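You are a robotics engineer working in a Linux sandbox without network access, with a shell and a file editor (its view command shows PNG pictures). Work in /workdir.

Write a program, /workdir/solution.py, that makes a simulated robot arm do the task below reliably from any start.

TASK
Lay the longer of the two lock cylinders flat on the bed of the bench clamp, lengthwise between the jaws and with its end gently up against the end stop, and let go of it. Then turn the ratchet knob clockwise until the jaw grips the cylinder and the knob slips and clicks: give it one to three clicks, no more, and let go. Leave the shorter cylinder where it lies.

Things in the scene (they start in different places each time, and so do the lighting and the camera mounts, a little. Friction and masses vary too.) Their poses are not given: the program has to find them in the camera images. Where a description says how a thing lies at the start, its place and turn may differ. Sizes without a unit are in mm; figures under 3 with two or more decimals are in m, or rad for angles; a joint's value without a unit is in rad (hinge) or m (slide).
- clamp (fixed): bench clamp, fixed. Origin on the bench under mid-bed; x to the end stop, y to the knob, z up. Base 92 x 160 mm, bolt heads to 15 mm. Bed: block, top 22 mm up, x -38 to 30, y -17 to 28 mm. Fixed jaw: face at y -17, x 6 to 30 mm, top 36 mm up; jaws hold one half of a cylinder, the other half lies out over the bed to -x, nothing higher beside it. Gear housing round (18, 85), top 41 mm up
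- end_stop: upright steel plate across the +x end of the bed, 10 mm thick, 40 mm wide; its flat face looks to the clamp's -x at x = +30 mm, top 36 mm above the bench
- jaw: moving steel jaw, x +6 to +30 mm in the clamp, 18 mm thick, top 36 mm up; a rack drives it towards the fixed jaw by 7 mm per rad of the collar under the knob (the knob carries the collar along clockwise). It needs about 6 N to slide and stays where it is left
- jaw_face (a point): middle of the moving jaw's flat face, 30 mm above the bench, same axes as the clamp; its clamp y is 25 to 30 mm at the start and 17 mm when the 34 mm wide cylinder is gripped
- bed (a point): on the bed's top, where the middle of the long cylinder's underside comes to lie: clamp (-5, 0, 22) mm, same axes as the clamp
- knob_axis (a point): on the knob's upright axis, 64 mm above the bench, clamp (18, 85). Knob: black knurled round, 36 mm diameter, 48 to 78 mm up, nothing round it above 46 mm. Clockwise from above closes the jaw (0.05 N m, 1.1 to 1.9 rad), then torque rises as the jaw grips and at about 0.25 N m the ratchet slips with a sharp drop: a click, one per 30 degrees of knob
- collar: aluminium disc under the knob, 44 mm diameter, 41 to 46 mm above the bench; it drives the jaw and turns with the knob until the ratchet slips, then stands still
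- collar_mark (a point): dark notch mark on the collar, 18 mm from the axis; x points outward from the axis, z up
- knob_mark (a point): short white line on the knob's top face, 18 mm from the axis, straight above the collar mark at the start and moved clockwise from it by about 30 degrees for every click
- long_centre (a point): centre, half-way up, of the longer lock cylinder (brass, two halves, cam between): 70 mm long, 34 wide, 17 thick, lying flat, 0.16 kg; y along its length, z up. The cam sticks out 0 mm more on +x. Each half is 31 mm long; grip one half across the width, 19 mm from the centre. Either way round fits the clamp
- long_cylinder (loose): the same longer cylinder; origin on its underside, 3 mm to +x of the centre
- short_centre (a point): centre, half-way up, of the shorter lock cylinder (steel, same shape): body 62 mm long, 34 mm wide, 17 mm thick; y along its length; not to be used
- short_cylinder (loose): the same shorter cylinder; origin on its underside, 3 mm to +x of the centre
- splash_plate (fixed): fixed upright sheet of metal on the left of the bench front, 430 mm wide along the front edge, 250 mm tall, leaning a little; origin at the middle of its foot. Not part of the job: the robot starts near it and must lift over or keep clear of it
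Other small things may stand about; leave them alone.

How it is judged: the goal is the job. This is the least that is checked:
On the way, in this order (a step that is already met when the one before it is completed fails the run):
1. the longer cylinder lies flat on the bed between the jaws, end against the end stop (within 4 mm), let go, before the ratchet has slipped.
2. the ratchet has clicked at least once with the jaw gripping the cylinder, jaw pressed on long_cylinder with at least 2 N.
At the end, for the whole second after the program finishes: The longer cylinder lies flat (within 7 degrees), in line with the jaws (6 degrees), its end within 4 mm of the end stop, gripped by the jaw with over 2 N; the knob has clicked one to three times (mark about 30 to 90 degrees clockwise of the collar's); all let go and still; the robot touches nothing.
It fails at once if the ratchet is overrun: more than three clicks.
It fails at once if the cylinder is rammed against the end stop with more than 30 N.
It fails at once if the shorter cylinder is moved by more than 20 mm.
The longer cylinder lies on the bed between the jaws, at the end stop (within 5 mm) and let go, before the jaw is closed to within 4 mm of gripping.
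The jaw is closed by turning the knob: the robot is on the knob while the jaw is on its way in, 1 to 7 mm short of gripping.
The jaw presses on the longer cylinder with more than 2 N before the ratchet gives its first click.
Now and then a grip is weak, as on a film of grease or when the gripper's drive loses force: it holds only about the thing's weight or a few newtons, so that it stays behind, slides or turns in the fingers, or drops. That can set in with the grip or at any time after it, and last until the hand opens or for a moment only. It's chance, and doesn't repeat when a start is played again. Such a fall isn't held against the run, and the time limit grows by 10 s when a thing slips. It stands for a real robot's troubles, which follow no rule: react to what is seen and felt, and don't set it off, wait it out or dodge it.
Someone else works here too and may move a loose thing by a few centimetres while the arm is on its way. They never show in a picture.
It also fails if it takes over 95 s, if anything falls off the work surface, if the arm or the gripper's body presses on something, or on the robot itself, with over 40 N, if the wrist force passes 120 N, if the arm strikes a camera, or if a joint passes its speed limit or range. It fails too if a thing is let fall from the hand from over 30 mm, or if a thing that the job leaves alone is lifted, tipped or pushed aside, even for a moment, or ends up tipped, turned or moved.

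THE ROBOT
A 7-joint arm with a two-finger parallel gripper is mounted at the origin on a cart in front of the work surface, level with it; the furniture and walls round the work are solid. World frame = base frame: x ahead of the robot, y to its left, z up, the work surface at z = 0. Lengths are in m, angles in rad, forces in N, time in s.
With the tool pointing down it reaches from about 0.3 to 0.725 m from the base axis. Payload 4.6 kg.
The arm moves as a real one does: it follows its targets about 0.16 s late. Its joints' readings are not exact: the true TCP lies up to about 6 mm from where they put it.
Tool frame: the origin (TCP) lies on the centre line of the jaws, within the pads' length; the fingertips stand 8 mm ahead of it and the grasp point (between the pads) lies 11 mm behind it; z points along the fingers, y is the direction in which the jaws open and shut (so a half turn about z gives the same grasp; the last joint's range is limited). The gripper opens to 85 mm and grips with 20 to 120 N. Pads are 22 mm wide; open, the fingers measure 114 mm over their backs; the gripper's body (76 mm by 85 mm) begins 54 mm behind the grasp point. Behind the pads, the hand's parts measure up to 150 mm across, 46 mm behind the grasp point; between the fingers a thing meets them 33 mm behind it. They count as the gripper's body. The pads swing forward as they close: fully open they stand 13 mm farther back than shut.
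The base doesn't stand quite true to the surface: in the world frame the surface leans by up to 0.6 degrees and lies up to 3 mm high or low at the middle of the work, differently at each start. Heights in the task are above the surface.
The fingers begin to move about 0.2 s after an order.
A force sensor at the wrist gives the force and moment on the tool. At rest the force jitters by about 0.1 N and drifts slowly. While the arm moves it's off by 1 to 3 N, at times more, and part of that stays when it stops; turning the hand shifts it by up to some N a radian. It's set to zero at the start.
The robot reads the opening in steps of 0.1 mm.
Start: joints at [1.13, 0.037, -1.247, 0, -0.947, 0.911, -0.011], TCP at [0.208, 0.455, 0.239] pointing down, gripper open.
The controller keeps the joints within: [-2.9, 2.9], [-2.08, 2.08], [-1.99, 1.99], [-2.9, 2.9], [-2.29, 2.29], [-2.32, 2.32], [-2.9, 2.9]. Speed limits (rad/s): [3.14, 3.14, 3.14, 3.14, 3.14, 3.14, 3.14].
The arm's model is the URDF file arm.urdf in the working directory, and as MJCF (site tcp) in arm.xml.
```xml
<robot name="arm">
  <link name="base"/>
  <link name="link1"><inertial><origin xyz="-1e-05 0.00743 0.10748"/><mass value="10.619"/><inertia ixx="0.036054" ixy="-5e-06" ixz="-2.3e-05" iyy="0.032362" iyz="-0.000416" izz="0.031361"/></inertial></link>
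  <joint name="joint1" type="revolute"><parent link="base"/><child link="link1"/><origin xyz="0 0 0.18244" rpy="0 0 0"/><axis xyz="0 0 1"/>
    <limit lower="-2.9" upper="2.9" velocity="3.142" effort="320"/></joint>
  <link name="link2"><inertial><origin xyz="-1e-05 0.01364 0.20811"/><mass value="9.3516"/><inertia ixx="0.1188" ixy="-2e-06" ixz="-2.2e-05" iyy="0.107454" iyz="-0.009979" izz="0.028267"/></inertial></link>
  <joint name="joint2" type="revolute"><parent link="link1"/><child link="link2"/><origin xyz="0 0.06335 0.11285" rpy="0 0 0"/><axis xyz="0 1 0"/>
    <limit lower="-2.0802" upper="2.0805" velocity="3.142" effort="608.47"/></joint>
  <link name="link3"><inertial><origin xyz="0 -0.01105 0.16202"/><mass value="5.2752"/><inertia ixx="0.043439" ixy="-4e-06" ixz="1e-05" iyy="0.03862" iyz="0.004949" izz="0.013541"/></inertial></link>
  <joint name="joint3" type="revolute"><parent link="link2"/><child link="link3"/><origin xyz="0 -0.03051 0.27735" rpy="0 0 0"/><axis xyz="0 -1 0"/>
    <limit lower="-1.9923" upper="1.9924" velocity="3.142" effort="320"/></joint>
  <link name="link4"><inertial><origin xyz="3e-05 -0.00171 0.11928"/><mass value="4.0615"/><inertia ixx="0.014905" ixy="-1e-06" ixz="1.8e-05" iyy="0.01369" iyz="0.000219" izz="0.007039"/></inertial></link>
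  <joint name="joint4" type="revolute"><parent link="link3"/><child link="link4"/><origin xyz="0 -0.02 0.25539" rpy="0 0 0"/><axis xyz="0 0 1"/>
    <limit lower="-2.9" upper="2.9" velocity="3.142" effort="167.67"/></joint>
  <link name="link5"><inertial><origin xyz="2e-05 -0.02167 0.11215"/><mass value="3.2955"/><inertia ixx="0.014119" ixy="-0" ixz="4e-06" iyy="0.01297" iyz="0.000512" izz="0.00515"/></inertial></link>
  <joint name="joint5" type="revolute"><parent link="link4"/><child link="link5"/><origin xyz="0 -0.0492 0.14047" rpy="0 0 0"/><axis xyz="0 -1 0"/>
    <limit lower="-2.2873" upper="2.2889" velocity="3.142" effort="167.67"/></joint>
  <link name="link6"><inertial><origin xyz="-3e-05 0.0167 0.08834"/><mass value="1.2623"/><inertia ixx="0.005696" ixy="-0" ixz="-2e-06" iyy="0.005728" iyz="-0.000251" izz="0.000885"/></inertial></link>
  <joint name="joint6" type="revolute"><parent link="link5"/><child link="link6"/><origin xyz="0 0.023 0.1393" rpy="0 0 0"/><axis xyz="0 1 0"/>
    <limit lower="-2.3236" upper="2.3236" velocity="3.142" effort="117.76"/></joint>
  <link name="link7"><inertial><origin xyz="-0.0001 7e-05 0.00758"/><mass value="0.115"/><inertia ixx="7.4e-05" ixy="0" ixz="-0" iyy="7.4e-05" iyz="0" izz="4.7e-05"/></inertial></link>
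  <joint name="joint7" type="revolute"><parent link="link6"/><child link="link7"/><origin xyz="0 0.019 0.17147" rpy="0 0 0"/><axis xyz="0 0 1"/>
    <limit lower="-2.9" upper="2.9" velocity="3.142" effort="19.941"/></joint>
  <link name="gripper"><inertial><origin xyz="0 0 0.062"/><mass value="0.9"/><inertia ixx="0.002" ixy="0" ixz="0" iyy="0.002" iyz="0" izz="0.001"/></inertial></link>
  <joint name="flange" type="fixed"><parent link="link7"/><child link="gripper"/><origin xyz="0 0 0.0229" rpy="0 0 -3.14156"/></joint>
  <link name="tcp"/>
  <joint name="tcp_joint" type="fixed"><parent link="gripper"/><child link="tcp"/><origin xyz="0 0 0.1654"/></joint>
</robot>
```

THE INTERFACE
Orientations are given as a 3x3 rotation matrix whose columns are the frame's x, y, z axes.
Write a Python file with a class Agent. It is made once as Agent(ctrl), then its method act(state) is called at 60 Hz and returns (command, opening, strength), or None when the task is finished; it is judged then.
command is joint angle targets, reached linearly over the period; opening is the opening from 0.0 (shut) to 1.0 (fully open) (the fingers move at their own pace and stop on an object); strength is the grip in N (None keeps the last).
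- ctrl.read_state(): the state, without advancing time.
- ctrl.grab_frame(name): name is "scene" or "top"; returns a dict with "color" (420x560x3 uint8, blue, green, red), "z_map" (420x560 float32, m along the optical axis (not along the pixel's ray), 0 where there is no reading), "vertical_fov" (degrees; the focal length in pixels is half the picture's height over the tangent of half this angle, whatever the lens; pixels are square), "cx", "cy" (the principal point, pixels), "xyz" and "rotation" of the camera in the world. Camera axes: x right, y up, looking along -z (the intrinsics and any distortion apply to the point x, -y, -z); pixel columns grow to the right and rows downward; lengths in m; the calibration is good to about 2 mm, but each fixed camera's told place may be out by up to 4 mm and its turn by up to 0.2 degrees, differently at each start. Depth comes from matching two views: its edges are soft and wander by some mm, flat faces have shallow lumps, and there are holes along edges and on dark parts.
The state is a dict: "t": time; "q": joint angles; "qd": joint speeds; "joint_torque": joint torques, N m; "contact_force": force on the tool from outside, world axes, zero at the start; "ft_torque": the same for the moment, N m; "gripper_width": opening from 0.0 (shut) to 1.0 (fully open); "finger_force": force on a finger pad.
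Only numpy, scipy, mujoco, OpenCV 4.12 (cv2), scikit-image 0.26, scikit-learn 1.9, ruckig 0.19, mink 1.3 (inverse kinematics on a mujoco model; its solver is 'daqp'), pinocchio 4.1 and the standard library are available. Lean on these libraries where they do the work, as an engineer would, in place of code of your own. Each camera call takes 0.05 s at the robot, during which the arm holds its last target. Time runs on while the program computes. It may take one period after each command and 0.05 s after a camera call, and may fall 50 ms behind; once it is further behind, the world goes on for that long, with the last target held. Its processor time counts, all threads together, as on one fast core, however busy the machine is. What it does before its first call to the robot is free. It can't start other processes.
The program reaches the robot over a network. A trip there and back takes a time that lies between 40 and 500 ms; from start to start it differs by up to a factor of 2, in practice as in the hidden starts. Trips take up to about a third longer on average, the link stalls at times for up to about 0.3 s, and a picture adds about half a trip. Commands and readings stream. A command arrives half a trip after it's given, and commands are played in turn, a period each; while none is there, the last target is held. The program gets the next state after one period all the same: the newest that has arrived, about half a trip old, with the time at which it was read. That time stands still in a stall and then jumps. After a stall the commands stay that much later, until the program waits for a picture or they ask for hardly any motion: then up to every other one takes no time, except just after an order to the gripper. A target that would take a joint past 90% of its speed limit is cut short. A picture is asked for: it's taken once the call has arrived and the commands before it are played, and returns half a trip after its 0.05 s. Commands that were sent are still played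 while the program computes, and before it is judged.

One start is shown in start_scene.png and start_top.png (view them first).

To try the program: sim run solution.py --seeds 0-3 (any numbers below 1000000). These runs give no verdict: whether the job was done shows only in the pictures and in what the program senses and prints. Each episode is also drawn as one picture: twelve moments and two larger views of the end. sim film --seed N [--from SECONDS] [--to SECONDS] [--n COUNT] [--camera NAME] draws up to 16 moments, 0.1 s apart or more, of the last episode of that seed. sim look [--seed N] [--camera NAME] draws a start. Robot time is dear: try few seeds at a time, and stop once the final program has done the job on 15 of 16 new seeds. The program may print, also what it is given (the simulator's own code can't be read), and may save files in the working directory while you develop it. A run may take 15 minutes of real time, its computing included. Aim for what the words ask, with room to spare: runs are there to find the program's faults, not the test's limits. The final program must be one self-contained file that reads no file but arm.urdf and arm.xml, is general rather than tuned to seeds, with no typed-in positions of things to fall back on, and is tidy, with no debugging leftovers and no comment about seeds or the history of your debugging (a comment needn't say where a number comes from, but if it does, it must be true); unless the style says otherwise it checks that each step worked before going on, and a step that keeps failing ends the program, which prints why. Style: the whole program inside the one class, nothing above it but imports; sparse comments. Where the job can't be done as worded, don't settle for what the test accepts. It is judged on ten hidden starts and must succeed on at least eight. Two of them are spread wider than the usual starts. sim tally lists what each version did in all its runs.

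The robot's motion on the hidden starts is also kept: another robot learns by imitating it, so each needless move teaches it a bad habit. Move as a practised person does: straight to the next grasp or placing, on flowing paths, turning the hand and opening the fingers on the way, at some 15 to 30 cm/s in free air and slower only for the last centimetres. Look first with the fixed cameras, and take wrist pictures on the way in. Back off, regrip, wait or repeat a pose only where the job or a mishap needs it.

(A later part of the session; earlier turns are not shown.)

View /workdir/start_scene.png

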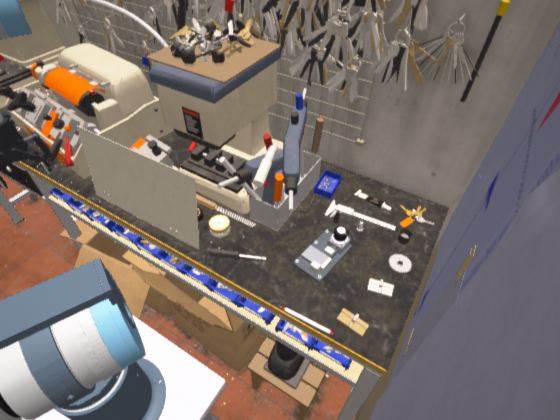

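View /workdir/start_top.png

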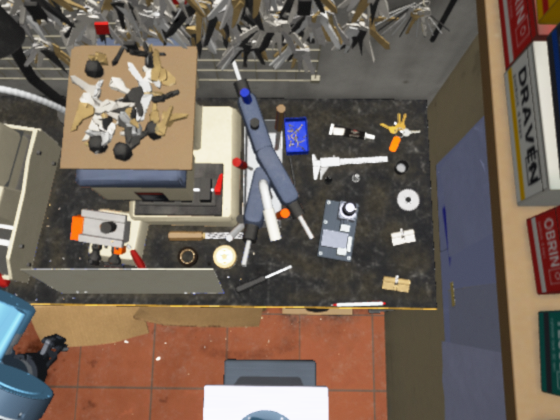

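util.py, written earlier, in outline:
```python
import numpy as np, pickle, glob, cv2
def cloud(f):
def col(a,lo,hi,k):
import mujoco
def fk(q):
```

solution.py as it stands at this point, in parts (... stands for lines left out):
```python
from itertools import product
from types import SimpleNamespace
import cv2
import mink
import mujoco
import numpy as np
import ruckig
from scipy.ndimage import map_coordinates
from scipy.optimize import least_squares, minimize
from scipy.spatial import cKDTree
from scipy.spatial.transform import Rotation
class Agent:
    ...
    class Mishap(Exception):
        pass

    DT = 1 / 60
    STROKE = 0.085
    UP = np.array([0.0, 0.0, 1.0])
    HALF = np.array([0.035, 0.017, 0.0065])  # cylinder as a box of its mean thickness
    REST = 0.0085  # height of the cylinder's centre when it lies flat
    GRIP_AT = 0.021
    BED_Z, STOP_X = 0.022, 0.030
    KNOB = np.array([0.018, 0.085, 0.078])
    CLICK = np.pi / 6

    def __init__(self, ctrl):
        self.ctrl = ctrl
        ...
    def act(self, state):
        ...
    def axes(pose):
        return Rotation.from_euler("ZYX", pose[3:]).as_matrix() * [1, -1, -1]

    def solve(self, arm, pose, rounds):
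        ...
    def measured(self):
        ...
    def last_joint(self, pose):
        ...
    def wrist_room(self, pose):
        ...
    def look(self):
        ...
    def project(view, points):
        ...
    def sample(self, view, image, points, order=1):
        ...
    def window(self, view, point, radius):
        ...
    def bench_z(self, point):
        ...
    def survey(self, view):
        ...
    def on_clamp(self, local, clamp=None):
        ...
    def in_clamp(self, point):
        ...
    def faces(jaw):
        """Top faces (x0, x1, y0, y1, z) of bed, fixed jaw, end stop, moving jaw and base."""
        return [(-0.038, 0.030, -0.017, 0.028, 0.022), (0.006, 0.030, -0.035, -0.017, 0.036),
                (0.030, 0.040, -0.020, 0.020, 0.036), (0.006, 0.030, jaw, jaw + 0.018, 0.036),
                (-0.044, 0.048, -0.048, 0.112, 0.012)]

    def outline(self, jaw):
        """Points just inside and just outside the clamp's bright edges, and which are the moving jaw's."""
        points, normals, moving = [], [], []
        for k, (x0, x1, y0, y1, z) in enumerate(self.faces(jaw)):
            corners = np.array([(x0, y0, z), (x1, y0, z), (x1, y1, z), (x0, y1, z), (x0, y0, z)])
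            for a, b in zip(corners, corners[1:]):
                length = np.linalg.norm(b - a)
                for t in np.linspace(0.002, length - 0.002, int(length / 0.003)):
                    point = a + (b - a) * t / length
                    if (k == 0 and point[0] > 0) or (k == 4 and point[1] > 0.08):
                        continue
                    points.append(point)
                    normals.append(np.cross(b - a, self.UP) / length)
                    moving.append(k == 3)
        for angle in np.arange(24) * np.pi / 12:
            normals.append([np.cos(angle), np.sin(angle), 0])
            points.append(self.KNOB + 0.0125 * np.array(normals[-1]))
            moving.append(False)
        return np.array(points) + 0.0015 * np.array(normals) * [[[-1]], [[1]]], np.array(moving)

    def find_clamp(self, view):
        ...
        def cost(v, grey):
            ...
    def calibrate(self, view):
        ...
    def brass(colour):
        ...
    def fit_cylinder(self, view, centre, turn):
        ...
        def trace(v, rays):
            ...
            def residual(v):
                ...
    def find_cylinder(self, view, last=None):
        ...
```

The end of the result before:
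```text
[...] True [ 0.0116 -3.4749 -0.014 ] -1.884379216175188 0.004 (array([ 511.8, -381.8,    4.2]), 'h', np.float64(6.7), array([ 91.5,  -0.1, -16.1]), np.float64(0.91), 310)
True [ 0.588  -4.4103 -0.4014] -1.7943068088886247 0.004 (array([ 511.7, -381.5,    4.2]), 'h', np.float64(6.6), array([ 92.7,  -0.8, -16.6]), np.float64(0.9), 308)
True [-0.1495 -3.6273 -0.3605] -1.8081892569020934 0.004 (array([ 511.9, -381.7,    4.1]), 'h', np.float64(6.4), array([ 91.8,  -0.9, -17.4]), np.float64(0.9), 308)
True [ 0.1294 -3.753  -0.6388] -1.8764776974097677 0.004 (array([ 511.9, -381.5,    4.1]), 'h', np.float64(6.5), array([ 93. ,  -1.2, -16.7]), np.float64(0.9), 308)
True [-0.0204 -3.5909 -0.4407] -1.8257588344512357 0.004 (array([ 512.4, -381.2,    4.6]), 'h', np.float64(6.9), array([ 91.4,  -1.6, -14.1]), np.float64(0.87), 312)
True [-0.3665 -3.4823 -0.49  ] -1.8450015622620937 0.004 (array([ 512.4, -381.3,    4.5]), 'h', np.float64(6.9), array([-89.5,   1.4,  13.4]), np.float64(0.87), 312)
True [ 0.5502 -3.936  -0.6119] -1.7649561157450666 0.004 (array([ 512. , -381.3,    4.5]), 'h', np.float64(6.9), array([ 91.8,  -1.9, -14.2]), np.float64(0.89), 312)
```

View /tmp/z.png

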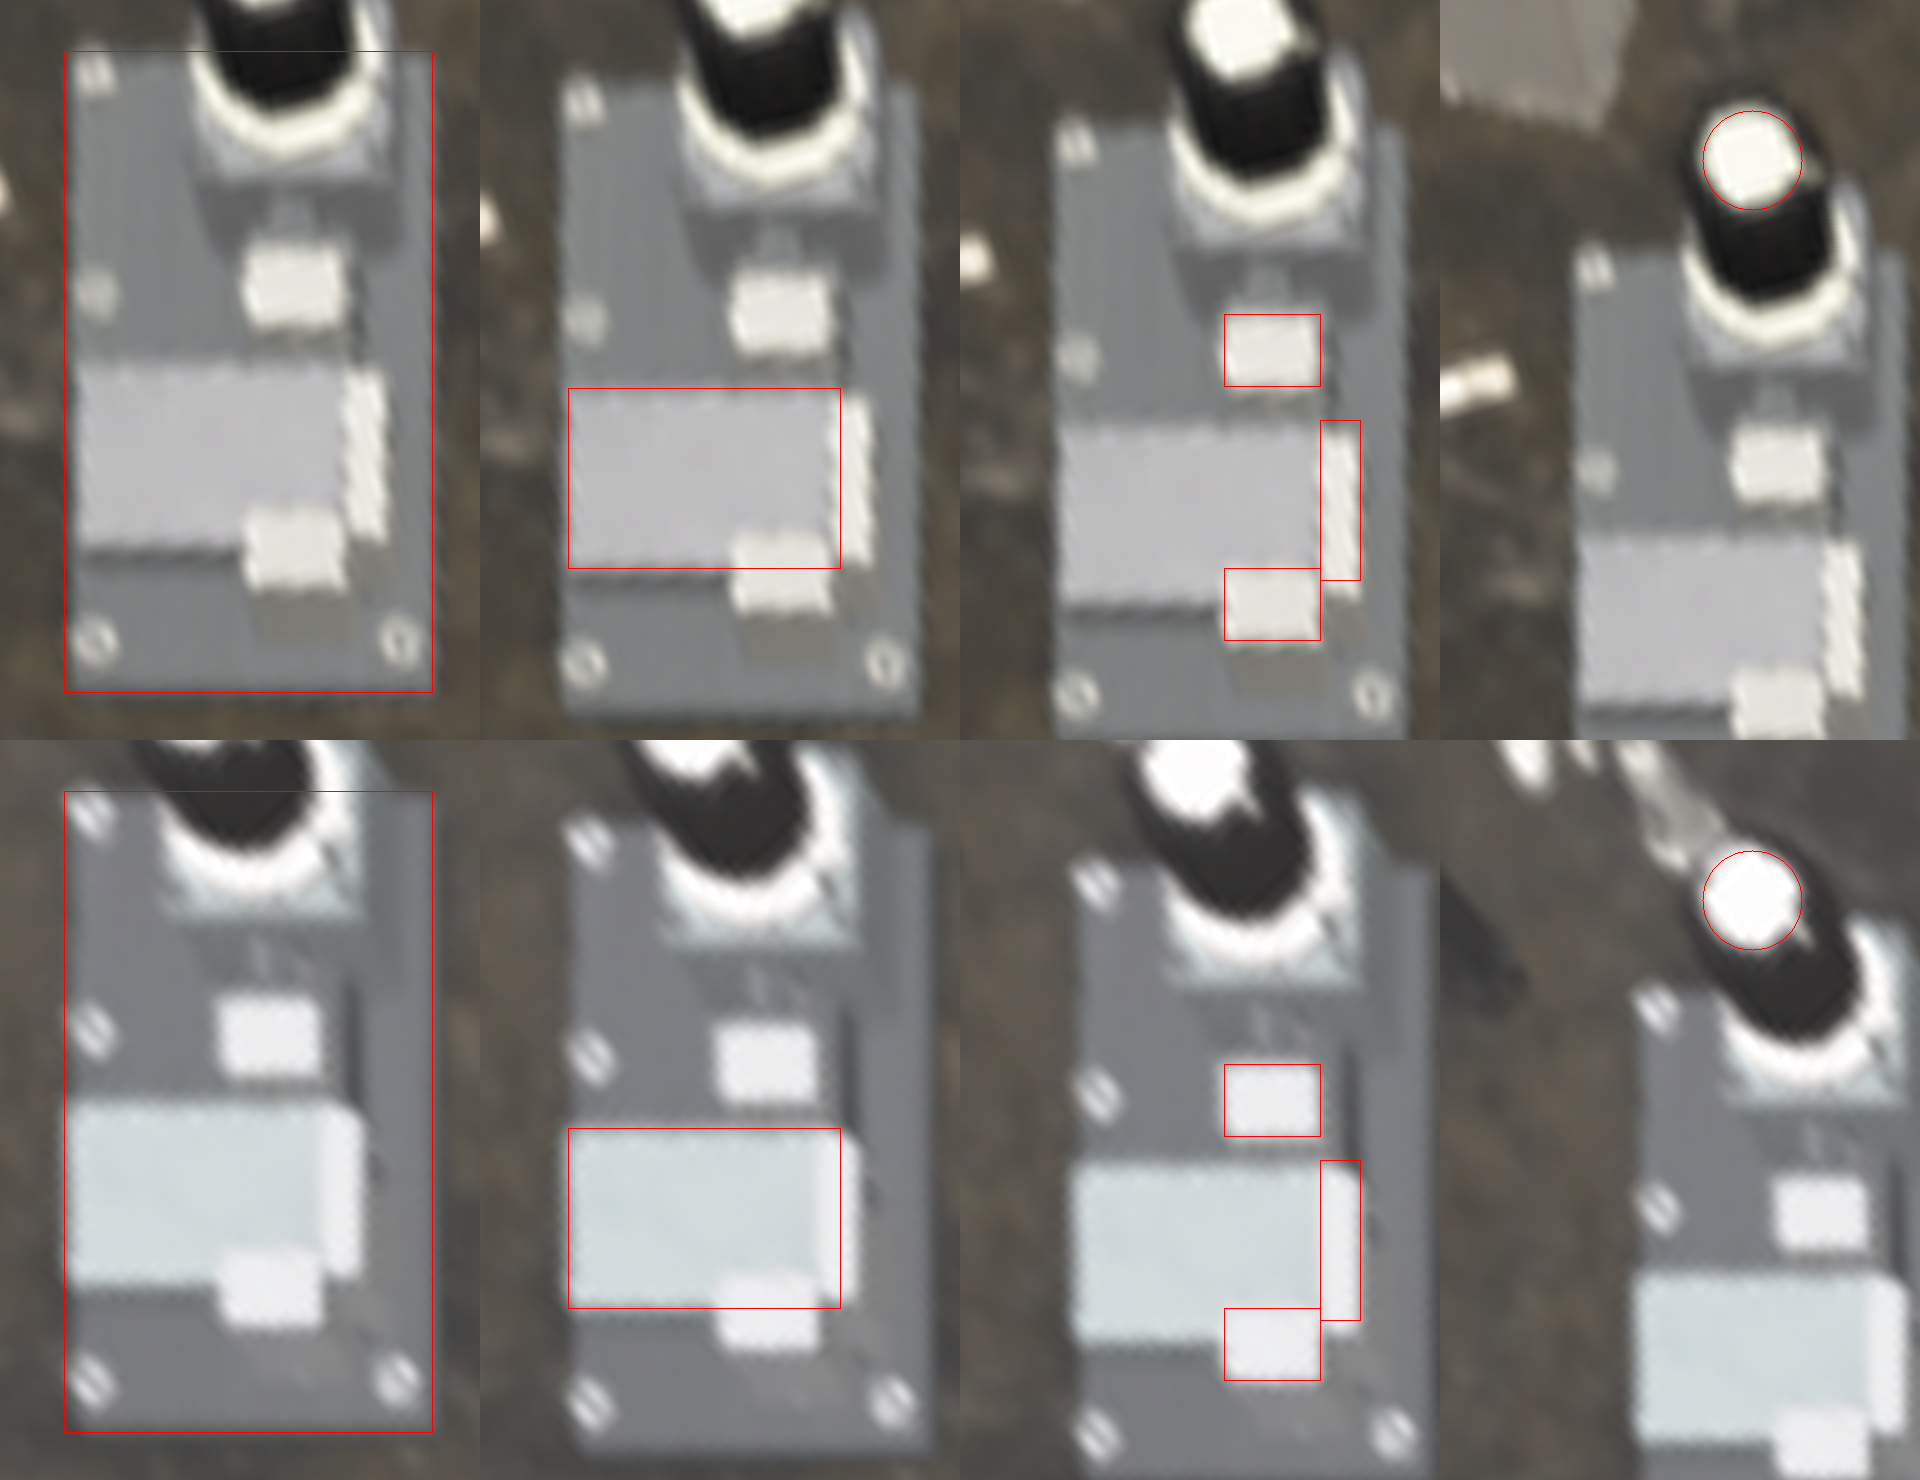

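```bash
cd /workdir; sed -i 's/(0.030, 0.040, -0.020, 0.020, 0.036)/(0.030, 0.040, -0.024, 0.016, 0.036)/; s/self.KNOB + 0.0125/self.KNOB + 0.012/; s/GRIP_AT = 0.021/GRIP_AT = 0.020/' solution.py
cat >> solution.py <<'E'

    # Motion

    def pause(self, seconds):
        for _ in range(round(seconds / self.DT)):
            yield

    def curve(self, knots, goal, count):
        """Poses along a Bezier curve from here to the goal, the hand turning on the way."""
        t = np.linspace(0, 1, count)[:, None, None]
        points = np.array([self.pose[:3], *knots, goal[:3]])[None]
        while points.shape[1] > 1:
            points = (1 - t) * points[:, :-1] + t * points[:, 1:]
        t = np.clip(t[:, 0] / 0.85, 0, 1)
        return np.c_[points[:, 0], self.pose[3:] + t * t * (3 - 2 * t) * (goal[3:] - self.pose[3:])]

    def route(self, goal, first, last):
        """Knots of the least detour, upward or toward the base, that keeps the hand clear."""
        balls = np.array([(0, 0.04, -0.01, 0.016), (0, -0.04, -0.01, 0.016), (0.035, 0, 0, 0.02), (-0.035, 0, 0, 0.02),
                          (0, 0.05, -0.057, 0.025), (0, -0.05, -0.057, 0.025), (0, 0, -0.1, 0.045),
                          (0, 0, -0.16, 0.042), (0, 0, -0.23, 0.04)])
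        first, last = self.pose[:3] + first, goal[:3] + last
        middle = (first + last) / 2
        inward = -np.r_[middle[:2], 0] / np.hypot(*middle[:2])
        options = []
        for lift, bow in sorted(product((0, 0.03, 0.06, 0.12, 0.2), (0, 0.08, 0.16)), key=lambda d: np.hypot(*d)):
            knots = [first + lift / 2 * self.UP, middle + lift * self.UP + bow * inward, last + lift / 2 * self.UP]
            path = self.curve(knots, goal, 24)
            if bow and np.hypot(path[:, 0], path[:, 1]).min() < 0.29:
                continue
            centres = path[:, None, :3] + balls[:, :3] @ self.axes(path).transpose(0, 2, 1)
            room = np.minimum(self.obstacles.query(centres, distance_upper_bound=0.08)[0] - balls[:, 3], 0.03)
            lack = (np.minimum(room[0], room[-1]) - room).max()
            if lack < 0.004:
                return knots
            options.append((lack + 0.03 * np.hypot(lift, bow), knots))
        return min(options, key=lambda option: option[0])[1]

    def move(self, goal, knots=(), speed=0.28, end_speed=0.0, holding=False):
        path = self.curve(knots, goal, 400)
        length = np.r_[0, np.cumsum(np.linalg.norm(np.diff(path, axis=0) * [1, 1, 1, 0.1, 0.3, 0.3], axis=1))]
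        if length[-1] < 2e-4:
            return
        wish, timing = ruckig.InputParameter(1), ruckig.Trajectory(1)
        wish.target_position, wish.target_velocity = [length[-1]], [end_speed]
        wish.max_velocity, wish.max_acceleration, wish.max_jerk = [speed], [0.6], [3.0]
        ruckig.Ruckig(1).calculate(wish, timing)
        rest = self.state["contact_force"]
        loads = [0.0] * 3
        for t in np.arange(self.DT, timing.duration + self.DT, self.DT):
            done = timing.at_time(min(t, timing.duration))[0][0]
            last, self.pose = self.pose, np.array([np.interp(done, length, column) for column in path.T])
            yield
            loads = loads[1:] + [np.linalg.norm(self.state["contact_force"] - rest)]
            if min(loads) > 14:
                self.pose[:3] = self.measured()[0]
                raise self.Mishap("the hand met something on its way")
            if holding and not self.holds():
                yield from self.brake(self.pose - last)
                raise self.Mishap("the cylinder slipped out of the fingers")

    def brake(self, step):
        for share in np.linspace(1, 0, 14):
            self.pose = self.pose + share * step
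            yield

    def feel(self, direction, speed, reach, force):
        """Creeps until the held cylinder meets something; False if it has not within the reach."""
        loads = []
        start = self.pose[:3].copy()
        while (self.measured()[0] - start) @ direction < reach:
            if self.stale < 3:
                self.pose[:3] += direction * speed * self.DT
            yield
            if not self.holds():
                raise self.Mishap("the cylinder slipped out of the fingers")
            loads.append(-self.state["contact_force"] @ direction)
            if len(loads) > 5 and min(loads[-2:]) - np.median(loads[:-2][:20]) > force:
                self.pose[:3] -= direction * ((self.pose[:3] - self.measured()[0]) @ direction + 0.0001)
                return True
        return False

    def shut(self, strength):
        self.gap, self.strength = 0.0, strength
        widths = []
        for _ in range(120):
            yield
            if not self.stale:
                widths.append(self.width())
            if len(widths) > 15 and np.ptp(widths[-6:]) < 0.0004 and widths[-1] < widths[0] - 0.004:
                return

    def release(self, gap):
        self.gap = gap
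        for _ in range(120):
            yield
            if self.width() > min(gap - 0.002, 0.043):
                return
        raise self.Mishap("the fingers do not open")

    def width(self):
        return self.state["gripper_width"] * self.STROKE

    def holds(self):
        return 0.029 < self.width() < 0.039

    def glance(self):
        yield from self.pause(0.08)
        view = self.look()
        self.calibrate(view)
        return view

    # The job

    def hand_pose(self, centre, frame, grip):
        """The pose that has the cylinder at this centre and frame, whose x points to the held end."""
        point = centre + frame @ grip.point
        pose = np.r_[point, Rotation.from_matrix(frame @ grip.turn).as_euler("ZYX")]
        pose[3] += 2 * np.pi * np.round(self.last_joint(pose) / (2 * np.pi))
        return pose

    def seat(self, grip, x, y, z):
        frame = Rotation.from_euler("z", self.clamp[2] + np.pi).as_matrix()
        centre = self.on_clamp([self.STOP_X - self.HALF[0] + x, y, self.BED_Z + self.REST + z])
        return self.hand_pose(centre, frame, grip)

    def lie(self, cylinder):
        """Centre and angles; the fitted box leans a little across because one edge is thinner."""
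        yaw, pitch, roll = Rotation.from_matrix(cylinder.turn).as_euler("ZYX")
        pitch *= abs(pitch) > 0.09
        roll *= abs(roll) > 0.5
        centre = cylinder.centre + 0.002 * self.UP
        floor = self.bench_z(centre) + self.REST
        if not pitch and not roll and centre[2] < floor + 0.005:
            centre[2] = floor
        return centre, np.array([yaw, pitch, roll])

    def plan_grasp(self, view, cylinder):
        centre, angles = self.lie(cylinder)
        near = view.points[self.window(view, centre, 0.07)].reshape(-1, 3) - centre
        options = []
        for end in (1, -1):
            frame = Rotation.from_euler("ZYX", angles).as_matrix() * [end, end, 1]
            x, y, z = (near @ frame).T
            beside = np.abs(y[(np.abs(x - self.GRIP_AT) < 0.014) & (z > -0.002) & (z < 0.03)])
            crowd, gap = min((np.sum((beside > 0.024) & (beside < gap / 2 + 0.012)) + extra, gap)
                             for gap, extra in ((0.06, 0), (0.046, 5)))
            for lean, flip in product(np.radians(np.arange(-18, 31, 3)), (1, -1)):
                rise = 0.0025 - self.REST + 0.007 * np.cos(lean) + 0.011 * abs(np.sin(lean))
                grip = SimpleNamespace(point=np.array([self.GRIP_AT, 0, rise]), gap=gap, frame=frame, centre=centre,
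                                       turn=cv2.Rodrigues(np.array([0, lean, 0]))[0] * [flip, flip, 1])
                grip.pose = self.hand_pose(centre, frame, grip)
                if flip == 1:
                    cramped = max(0.022 - self.wrist_room(grip.pose), 0)
                    if not options or lean < -0.3:
                        placed = self.last_joint(self.seat(grip, 0, 0, 0))
                joints = self.last_joint(grip.pose), placed if flip == 1 else placed - np.pi * np.sign(placed)
                if np.abs(joints).max() > 2.8:
                    continue
                turning = abs(joints[0] - self.last_joint(self.pose)) + abs(joints[1] - joints[0]) + max(joints[1] + 1, 0)
                options.append((0.3 * turning + abs(lean) + abs(grip.pose[4]) + 0.05 * crowd + 200 * cramped, grip))
        return min(options, key=lambda option: option[0])[1]

    def pick(self, view, cylinder):
        for _ in range(3):
            grip = self.plan_grasp(view, cylinder)
            if self.calibrated and np.linalg.norm(grip.pose[:3] - self.pose[:3]) < 0.14:
                break
            self.gap = grip.gap
            above = grip.pose + np.r_[0.04 * grip.frame[:2, 0], 0.07, 0, 0, 0]
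            quarter = (above[:3] - self.pose[:3]) / 4
            yield from self.move(above, self.route(above, quarter * [1, 1, 0.3], -quarter))
            view = yield from self.glance()
            cylinder = self.find_cylinder(view, cylinder)
            if cylinder is None:
                raise self.Mishap("the long cylinder is not in sight")
        self.gap = grip.gap
        height = max(self.pose[2] - grip.pose[2], 0.05)
        yield from self.move(grip.pose, [grip.pose[:3] + k * height * self.UP for k in (0.9, 0.6)], speed=0.16)
        yield from self.shut(45.0)
        if not self.holds():
            raise self.Mishap("the fingers missed the cylinder")
        return grip

    def place(self, grip):
        middle = min((self.jaw - 0.017) / 2, 0.0045)
        above = self.seat(grip, -0.004, middle, 0.036)
        yield from self.move(above, self.route(above, 0.075 * self.UP, 0.02 * self.UP), holding=True)
        view = yield from self.glance()
        tcp, turn = self.measured()
        frame = turn * [1, -1, -1] @ grip.turn.T
        held = self.find_cylinder(view, SimpleNamespace(centre=tcp - frame @ grip.point, turn=frame))
        if held is None or not self.holds():
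            raise self.Mishap("the cylinder is not in the hand")
        shift = (tcp - held.centre - 0.002 * self.UP) @ frame - grip.point
        droop = np.arcsin(abs(held.turn[2, 0]))
        self.note = shift, droop
        if droop > 0.15 or abs(shift[0]) > 0.008 or abs(shift[2]) > 0.005:
            raise self.Mishap("the cylinder has shifted in the fingers")
        grip.point[0] += 0.7 * shift[0]
        yield from self.move(self.seat(grip, -0.0035, middle, 0.003), speed=0.08, end_speed=0.006, holding=True)
        if not (yield from self.feel(-self.UP, 0.006, 0.009, 3.0)):
            raise self.Mishap("the cylinder did not meet the bed")
        self.pose[2] += 0.0004
        yield from self.pause(0.15)
        ahead = np.array([np.cos(self.clamp[2]), np.sin(self.clamp[2]), 0])
        if not (yield from self.feel(ahead, 0.004, 0.009, 2.5)):
            raise self.Mishap("the cylinder did not meet the end stop")
        yield from self.release(0.054)

    def seated(self, view):
        frame = Rotation.from_euler("z", self.clamp[2]).as_matrix()
        centre = self.on_clamp([self.STOP_X - self.HALF[0], 0.002, self.BED_Z + self.REST - 0.002])
        cylinder = self.find_cylinder(view, SimpleNamespace(centre=centre, turn=frame))
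        if cylinder is None:
            return False
        x, y, z = (cylinder.centre - centre) @ frame
        self.note = (x, y, z), cylinder.turn[:, 0] @ frame
        return x > -0.003 and abs(y) < 0.01 and abs(z) < 0.004 and np.all(np.abs(cylinder.turn[:, 0] @ frame[:, 1:]) < [0.22, 0.1])

    def go_to_knob(self):
        above = np.r_[self.on_clamp(self.KNOB + 0.02 * self.UP), self.pose[3], 0, 0]
        above[3] += max(self.last_joint(above) + 1.0, 0) + min(self.last_joint(above) + 2.7, 0)
        self.gap = 0.054
        rise = max(above[2] - self.pose[2], 0.0)
        yield from self.move(above, [self.pose[:3] + 0.9 * rise * self.UP, self.pose[:3] + (rise + 0.02) * self.UP,
                                     above[:3] + 0.012 * self.UP], speed=0.22)
        return (yield from self.glance())

    def turn_knob(self, clicks):
        """Turns until two clicks are felt in all, or the fingers slip; returns the count."""
        yield from self.move(np.r_[self.on_clamp(self.KNOB - 0.017 * self.UP), self.pose[3:]], speed=0.12)
        zero, rest = self.state["ft_torque"][2], self.state["contact_force"]
        yield from self.shut(60.0)
        if not self.holds():
            raise self.Mishap("the fingers missed the knob")
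        free = (self.jaw - 0.017) / 0.007
        start, rate = self.pose[3], 0.0
        while start - self.pose[3] < free + 1.35:
            rate += np.clip((1.2 if start - self.pose[3] < free - 0.2 else 0.7) - rate, -0.05, 0.07)
            self.pose[3] -= rate * self.DT
            push = (self.state["contact_force"] - rest) * [1, 1, 0.5]
            self.pose[:3] += 1e-4 * self.DT * (push - np.clip(push, -2, 2))
            yield
        yield from self.pause(0.3)
        return 2

    def job(self):
        view = self.look()
        self.survey(view)
        self.find_clamp(view)
        cylinder = self.find_cylinder(view)
        grip = yield from self.pick(view, cylinder)
        yield from self.place(grip)
        view = yield from self.go_to_knob()
        print(self.seated(view))
        yield from self.turn_knob(0)
        yield from self.release(0.06)
        yield from self.move(self.pose + [0, 0, 0.05, 0, 0, 0], speed=0.2)
        print(self.seated(self.look()))
E
sed -i 's/return Rotation.from_euler("ZYX", pose\[3:\])/return Rotation.from_euler("ZYX", pose[..., 3:])/' solution.py
cat > hook.txt <<'E'


import pickle as _pk, time as _tm
_Base=Agent
class Agent(_Base):
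    def __init__(s,ctrl):
        s.log=[];s.pics=[];s.tag='';s.ev=[]
        class C:
            def read_state(_): return ctrl.read_state()
            def grab_frame(_,n):
                f=ctrl.grab_frame(n);s.pics.append(dict(scene=f,st=ctrl.read_state(),tag=s.tag,offset=s.offset.copy(),pose=s.pose.copy()));return f
        np.set_printoptions(precision=1,suppress=True,linewidth=200)
        super().__init__(C())
    def say(s,*a): print(f"{s.state['t']:.2f}",*a)
    def act(s,st):
        r=None
        try: r=super().act(st)
        finally:
            if r is None:
                key=f"{s.pics[0]['scene']['xyz'][0]*1e4:.0f}_{s.pics[0]['scene']['xyz'][1]*-1e4:.0f}"
                print('log',key);_pk.dump((s.log,s.pics),open(f'data/run_{key}.pkl','wb'))
        if r is not None: s.log.append(dict(st,p=s.pose.copy(),off=s.offset.copy(),cmd=r[0],open=r[1],tag=s.tag))
        return r
    def calibrate(s,v):
        r=super().calibrate(v);s.say('cal',r,s.offset*1e3);return r
    def find_clamp(s,v):
        super().find_clamp(v);s.say('clamp',s.clamp*[1e3,1e3,57.3],'jaw',round(s.jaw*1e3,1))
    def find_cylinder(s,v,last=None):
        c=super().find_cylinder(v,last)
        s.say('cyl',*([None] if c is None else [c.centre*1e3,np.degrees(Rotation.from_matrix(c.turn).as_euler('ZYX')),round(c.score,2),'clampframe',s.in_clamp(c.centre)*1e3]));return c
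    def plan_grasp(s,v,c):
        g=super().plan_grasp(v,c);s.say('grasp',g.pose*[1e3,1e3,1e3,57.3,57.3,57.3],g.gap,'q7',round(s.last_joint(g.pose),2),'room',round(s.wrist_room(g.pose),3));return g
    def feel(s,d,*a):
        p=s.measured()[0];s.tag='feel';r=yield from super().feel(d,*a);s.say('feel',r,round((s.measured()[0]-p)@d*1e3,1),s.in_clamp(s.measured()[0])*1e3);s.tag='';return r
    def shut(s,*a):
        yield from super().shut(*a);s.say('shut',round(s.width()*1e3,1),round(s.state['finger_force'],1),s.state['contact_force'])
    def turn_knob(s,*a):
        s.tag='knob';r=yield from super().turn_knob(*a);s.say('knob',r,s.in_clamp(s.measured()[0])*1e3);s.tag='';return r
E
cat > go.sh <<'E'
cat solution.py hook.txt $2 > dev.py; sim run dev.py --seeds $1
E
cat > pl.py <<'E'
from util import *
import sys
log,pics=pickle.load(open(f'data/run_{sys.argv[1]}.pkl','rb'))
if len(sys.argv)>2: log=[l for l in log if float(sys.argv[2])<l['t']<float(sys.argv[3])]
g=lambda k:np.array([l[k] for l in log]);t=g('t');X=np.array([fk(q)[0] for q in g('q')])
sp=np.linalg.norm([fk(q+qd*.01)[0]-fk(q)[0] for q,qd in zip(g('q'),g('qd'))],axis=1)*100
plot([('F',t,g('contact_force')),('Tz',t,g('ft_torque')[:,2]),('Txy',t,g('ft_torque')[:,:2]),('speed',t,sp),('w,ff/100',t,np.c_[g('gripper_width'),g('finger_force')/100]),('q7',t,g('q')[:,6])],'/tmp/p.png',h=200)
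ims=[cv2.resize(p['scene']['color'][170:370,240:440],None,fx=2.5,fy=2.5,interpolation=cv2.INTER_CUBIC) for p in pics[:12]]
while len(ims)%3: ims.append(ims[0]*0)
cv2.imwrite('/tmp/m.png',np.vstack([np.hstack(ims[i:i+3]) for i in range(0,len(ims),3)]))
E
bash go.sh 0
```

```text
seed 0: ran (7.23 s, 0.16 s of it while the program computed)
  peaks (forces smoothed over 0.04 s; joint_speed as a share of its limit): {'wrist_N': 19.26, 'joint_speed': 0.33}
  printed:
    0.10 clamp [ 520.2 -188.7  254.4] jaw 25.6
    0.10 cyl [ 473.8 -323.7    8.2] [-90.9   0.6  19.3] 0.77 clampframe [142.4  -8.5   6.2]
    0.10 grasp [ 474.1 -303.7   12.1   89.1    3.     0. ] 0.06 q7 -2.12 room 0.022
    3.96 cal True [-5.2 -3.2  2.5]
    3.96 cyl [ 473.5 -323.6    7.4] [-90.5   1.6  16.7] 0.76 clampframe [142.4  -8.7   5.4]
    3.96 grasp [ 473.7 -303.6   12.1   89.5    3.     0. ] 0.06 q7 -2.13 room 0.022
    5.56 shut 32.0 43.2 [-3.8  2.5 18.9]
    Stopped: the hand met something on its way
    log -240_3833
seed 0 drawn, picture: /workdir/pics/film_4_0.png
1 run
```

```bash
cd /workdir; python pl.py -240_3833 3 8; python - <<'E'
from util import *
log,pics=pickle.load(open(f'data/run_-240_3833.pkl','rb'))
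for l in log:
    if l['t']>4.9: print(round(l['t'],2),(fk(l['q'])[0]+l['off'])*1e3,l['p'][2].round(4),l['contact_force'].round(1),l['ft_torque'].round(2),round(l['gripper_width']*85,1),round(l['finger_force'],1),round(l['open'],2))
E
```

View /tmp/m.png

```text
4.92 [ 473.6593 -303.2274   23.8933] 0.0122 [-1.3  0.3 -0.4] [ 0.06  0.05 -0.  ] 60.0 0.0 0.71
4.94 [ 473.6569 -303.2297   22.2813] 0.0121 [-1.   0.3 -0.2] [0.04 0.05 0.  ] 60.0 0.0 0.71
4.96 [ 473.6405 -303.2323   20.8232] 0.0121 [-1.5  0.  -0.7] [0.04 0.06 0.01] 60.0 0.0 0.71
4.97 [ 473.6368 -303.2271   19.5088] 0.0121 [-1.5 -0.5 -1. ] [0.04 0.05 0.  ] 60.0 0.0 0.71
4.99 [ 473.6423 -303.2323   18.3431] 0.0121 [-0.8 -0.1 -0.6] [0.05 0.05 0.  ] 60.0 0.0 0.71
5.01 [ 473.6412 -303.2332   17.3201] 0.0121 [-1.1 -0.3 -0.8] [ 0.05  0.05 -0.  ] 60.0 0.0 0.0
5.03 [ 473.6499 -303.2417   16.437 ] 0.0121 [-1.4  0.  -0.9] [0.04 0.05 0.  ] 60.0 0.0 0.0
5.04 [ 473.6479 -303.2337   15.6558] 0.0121 [-1.6 -0.4 -0.8] [0.04 0.05 0.01] 60.0 0.0 0.0
5.06 [ 473.6831 -303.2387   15.0265] 0.0121 [-1.4 -0.3 -1. ] [ 0.03  0.05 -0.  ] 60.0 0.0 0.0
5.08 [ 473.7082 -303.2492   14.4952] 0.0121 [-1.4 -0.4 -1. ] [0.03 0.04 0.01] 60.0 0.0 0.0
5.09 [ 473.7288 -303.2777   14.0585] 0.0121 [-1.7  0.1 -0.9] [0.04 0.05 0.01] 60.0 0.0 0.0
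5.11 [ 473.7582 -303.2895   13.703 ] 0.0121 [-2.1 -0.1 -0.6] [ 0.04  0.05 -0.  ] 60.0 0.0 0.0
5.12 [ 473.7739 -303.2951   13.4151] 0.0121 [-2.3 -0.1 -0.7] [0.04 0.06 0.  ] 60.0 0.0 0.0
5.14 [ 473.8141 -303.3196   13.2105] 0.0121 [-2.1 -0.2 -1.1] [0.04 0.04 0.  ] 60.0 0.0 0.0
5.16 [ 473.8458 -303.3319   13.0282] 0.0121 [-2.2 -0.3 -0.8] [0.03 0.05 0.01] 60.0 0.0 0.0
5.17 [ 473.8664 -303.3614   12.9069] 0.0121 [-1.9 -0.5 -0.3] [ 0.03  0.06 -0.  ] 60.0 0.0 0.0
5.19 [ 473.8873 -303.3659   12.7808] 0.0121 [-1.8 -0.4 -0.2] [ 0.03  0.06 -0.  ] 60.0 0.0 0.0
5.21 [ 473.9092 -303.3852   12.7093] 0.0121 [-1.7 -0.3 -0.3] [ 0.03  0.06 -0.  ] 60.0 0.0 0.0
5.22 [ 473.9339 -303.3946   12.6847] 0.0121 [-1.6 -0.3  0.1] [0.03 0.06 0.01] 60.0 0.0 0.0
5.24 [ 473.9575 -303.4156   12.6023] 0.0121 [-1.7 -0.2 -0.1] [0.02 0.05 0.01] 60.0 0.0 0.0
5.26 [ 473.972  -303.4307   12.5629] 0.0121 [-1.6 -0.3 -0. ] [0.03 0.06 0.  ] 60.0 0.0 0.0
5.28 [ 473.971  -303.4327   12.5244] 0.0121 [-1.7 -0.3 -0.2] [0.03 0.04 0.01] 59.5 0.0 0.0
5.29 [ 473.9721 -303.4391   12.48  ] 0.0121 [-1.7 -0.2 -0.1] [0.04 0.04 0.  ] 57.5 0.0 0.0
5.31 [ 473.9827 -303.4463   12.4548] 0.0121 [-1.6 -0.2 -0.6] [ 0.04  0.05 -0.  ] 55.4 0.0 0.0
5.33 [ 473.9676 -303.4536   12.4324] 0.0121 [-1.5 -0.1 -0.4] [ 0.03  0.06 -0.01] 53.0 0.0 0.0
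5.34 [ 473.9637 -303.4574   12.4074] 0.0121 [-1.6 -0.1 -0.2] [0.03 0.04 0.01] 50.6 0.0 0.0
5.36 [ 473.9742 -303.4535   12.3912] 0.0121 [-1.7  0.1 -0. ] [ 0.04  0.04 -0.  ] 48.1 0.0 0.0
5.38 [ 473.9585 -303.4539   12.3642] 0.0121 [-1.7  0.2 -0.2] [0.03 0.05 0.  ] 45.7 0.0 0.0
5.39 [ 473.9541 -303.4475   12.3444] 0.0121 [-1.8  0.1 -0.3] [0.04 0.06 0.  ] 43.2 0.0 0.0
5.41 [ 473.9347 -303.4446   12.3103] 0.0121 [-1.7  0.2 -0.3] [0.02 0.06 0.01] 40.6 0.0 0.0
5.42 [ 473.9347 -303.4522   12.3079] 0.0121 [-1.7  0.1 -0.5] [0.04 0.05 0.  ] 39.4 0.0 0.0
5.44 [ 473.9632 -303.4626   12.299 ] 0.0121 [-1.8 -0.2  0.2] [0.01 0.04 0.  ] 35.7 0.0 0.0
5.46 [ 473.9416 -303.4699   12.2871] 0.0121 [-3.4 -0.7  8.1] [-0.14 -0.03  0.02] 33.3 10.3 0.0
5.47 [ 474.0726 -303.5451   12.4486] 0.0121 [-4.8  3.  22.5] [ 0.38  0.75 -0.07] 32.0 42.8 0.0
5.48 [ 474.1321 -303.5794   12.4964] 0.0121 [-3.   1.8 18.6] [ 0.25  0.53 -0.06] 32.0 42.9 0.0
5.51 [ 474.1334 -303.5836   12.488 ] 0.0121 [-3.9  2.3 19. ] [ 0.29  0.61 -0.06] 32.0 43.2 0.0
5.53 [ 474.1215 -303.5868   12.4881] 0.0121 [-4.   2.4 18.7] [ 0.35  0.65 -0.06] 32.0 43.1 0.0
5.54 [ 474.1289 -303.5713   12.4871] 0.0121 [-3.9  2.5 18.4] [ 0.35  0.64 -0.07] 32.0 43.1 0.0
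5.56 [ 474.1264 -303.5757   12.4856] 0.0121 [-3.8  2.5 18.9] [ 0.35  0.66 -0.06] 32.0 43.2 0.0
5.58 [ 474.1304 -303.5786   12.4933] 0.0121 [-3.9  2.7 18.4] [ 0.35  0.65 -0.06] 32.0 43.1 0.0
5.59 [ 474.1244 -303.5722   12.4861] 0.0122 [-4.2  2.6 18.6] [ 0.34  0.65 -0.07] 32.0 43.2 0.0
5.61 [ 474.141  -303.5861   12.4971] 0.0122 [-3.9  2.7 18.8] [ 0.35  0.65 -0.05] 32.0 43.1 0.0
5.62 [ 474.1322 -303.5833   12.4924] 0.0124 [-4.   2.8 18.7] [ 0.35  0.64 -0.07] 32.0 43.1 0.0
5.64 [ 474.1207 -303.5792   12.4881] 0.0126 [-3.9  2.6 18.6] [ 0.35  0.65 -0.06] 32.0 43.1 0.0
5.66 [ 474.1225 -303.5906   12.4944] 0.0129 [-3.7  2.6 18.6] [ 0.35  0.64 -0.06] 32.0 43.1 0.0
5.67 [ 474.1191 -303.5769   12.4816] 0.0133 [-3.7  2.6 18.8] [ 0.35  0.64 -0.06] 32.0 43.1 0.0
5.68 [ 474.1271 -303.5854   12.4848] 0.0138 [-3.8  2.6 18.9] [ 0.34  0.65 -0.07] 32.0 43.1 0.0
5.71 [ 474.1291 -303.5868   12.4936] 0.0144 [-3.9  2.5 18.8] [ 0.34  0.65 -0.07] 32.0 43.1 0.0
5.72 [ 474.1215 -303.5742   12.4867] 0.0152 [-4.   2.6 18.8] [ 0.35  0.65 -0.05] 32.0 43.1 0.0
5.74 [ 474.1243 -303.5847   12.4931] 0.0161 [-3.8  2.7 18.7] [ 0.35  0.65 -0.07] 32.0 43.1 0.0
5.76 [ 474.1268 -303.5809   12.4942] 0.0172 [-3.9  2.6 18.6] [ 0.34  0.65 -0.06] 32.0 43.1 0.0
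5.78 [ 474.1393 -303.5832   12.4991] 0.0184 [-3.9  2.5 18.4] [ 0.35  0.63 -0.06] 32.0 43.1 0.0
5.79 [ 474.1328 -303.5803   12.5062] 0.0198 [-3.9  2.2 16.4] [ 0.36  0.65 -0.07] 32.0 43.1 0.0
5.81 [ 474.1515 -303.6015   12.5484] 0.0214 [-3.   1.6 12.3] [ 0.18  0.47 -0.05] 32.0 43.4 0.0
5.83 [ 474.1613 -303.5945   12.5752] 0.0232 [-2.9  0.7  7.9] [ 0.11  0.4  -0.04] 32.0 43.8 0.0
5.84 [ 474.1812 -303.6206   12.6344] 0.0251 [-1.9  0.1  2.4] [ 0.08  0.23 -0.03] 31.9 44.3 0.0
5.86 [ 474.195  -303.6241   12.7001] 0.0271 [-1.4  0.1 -1.9] [ 0.07  0.05 -0.  ] 31.9 44.7 0.0
```

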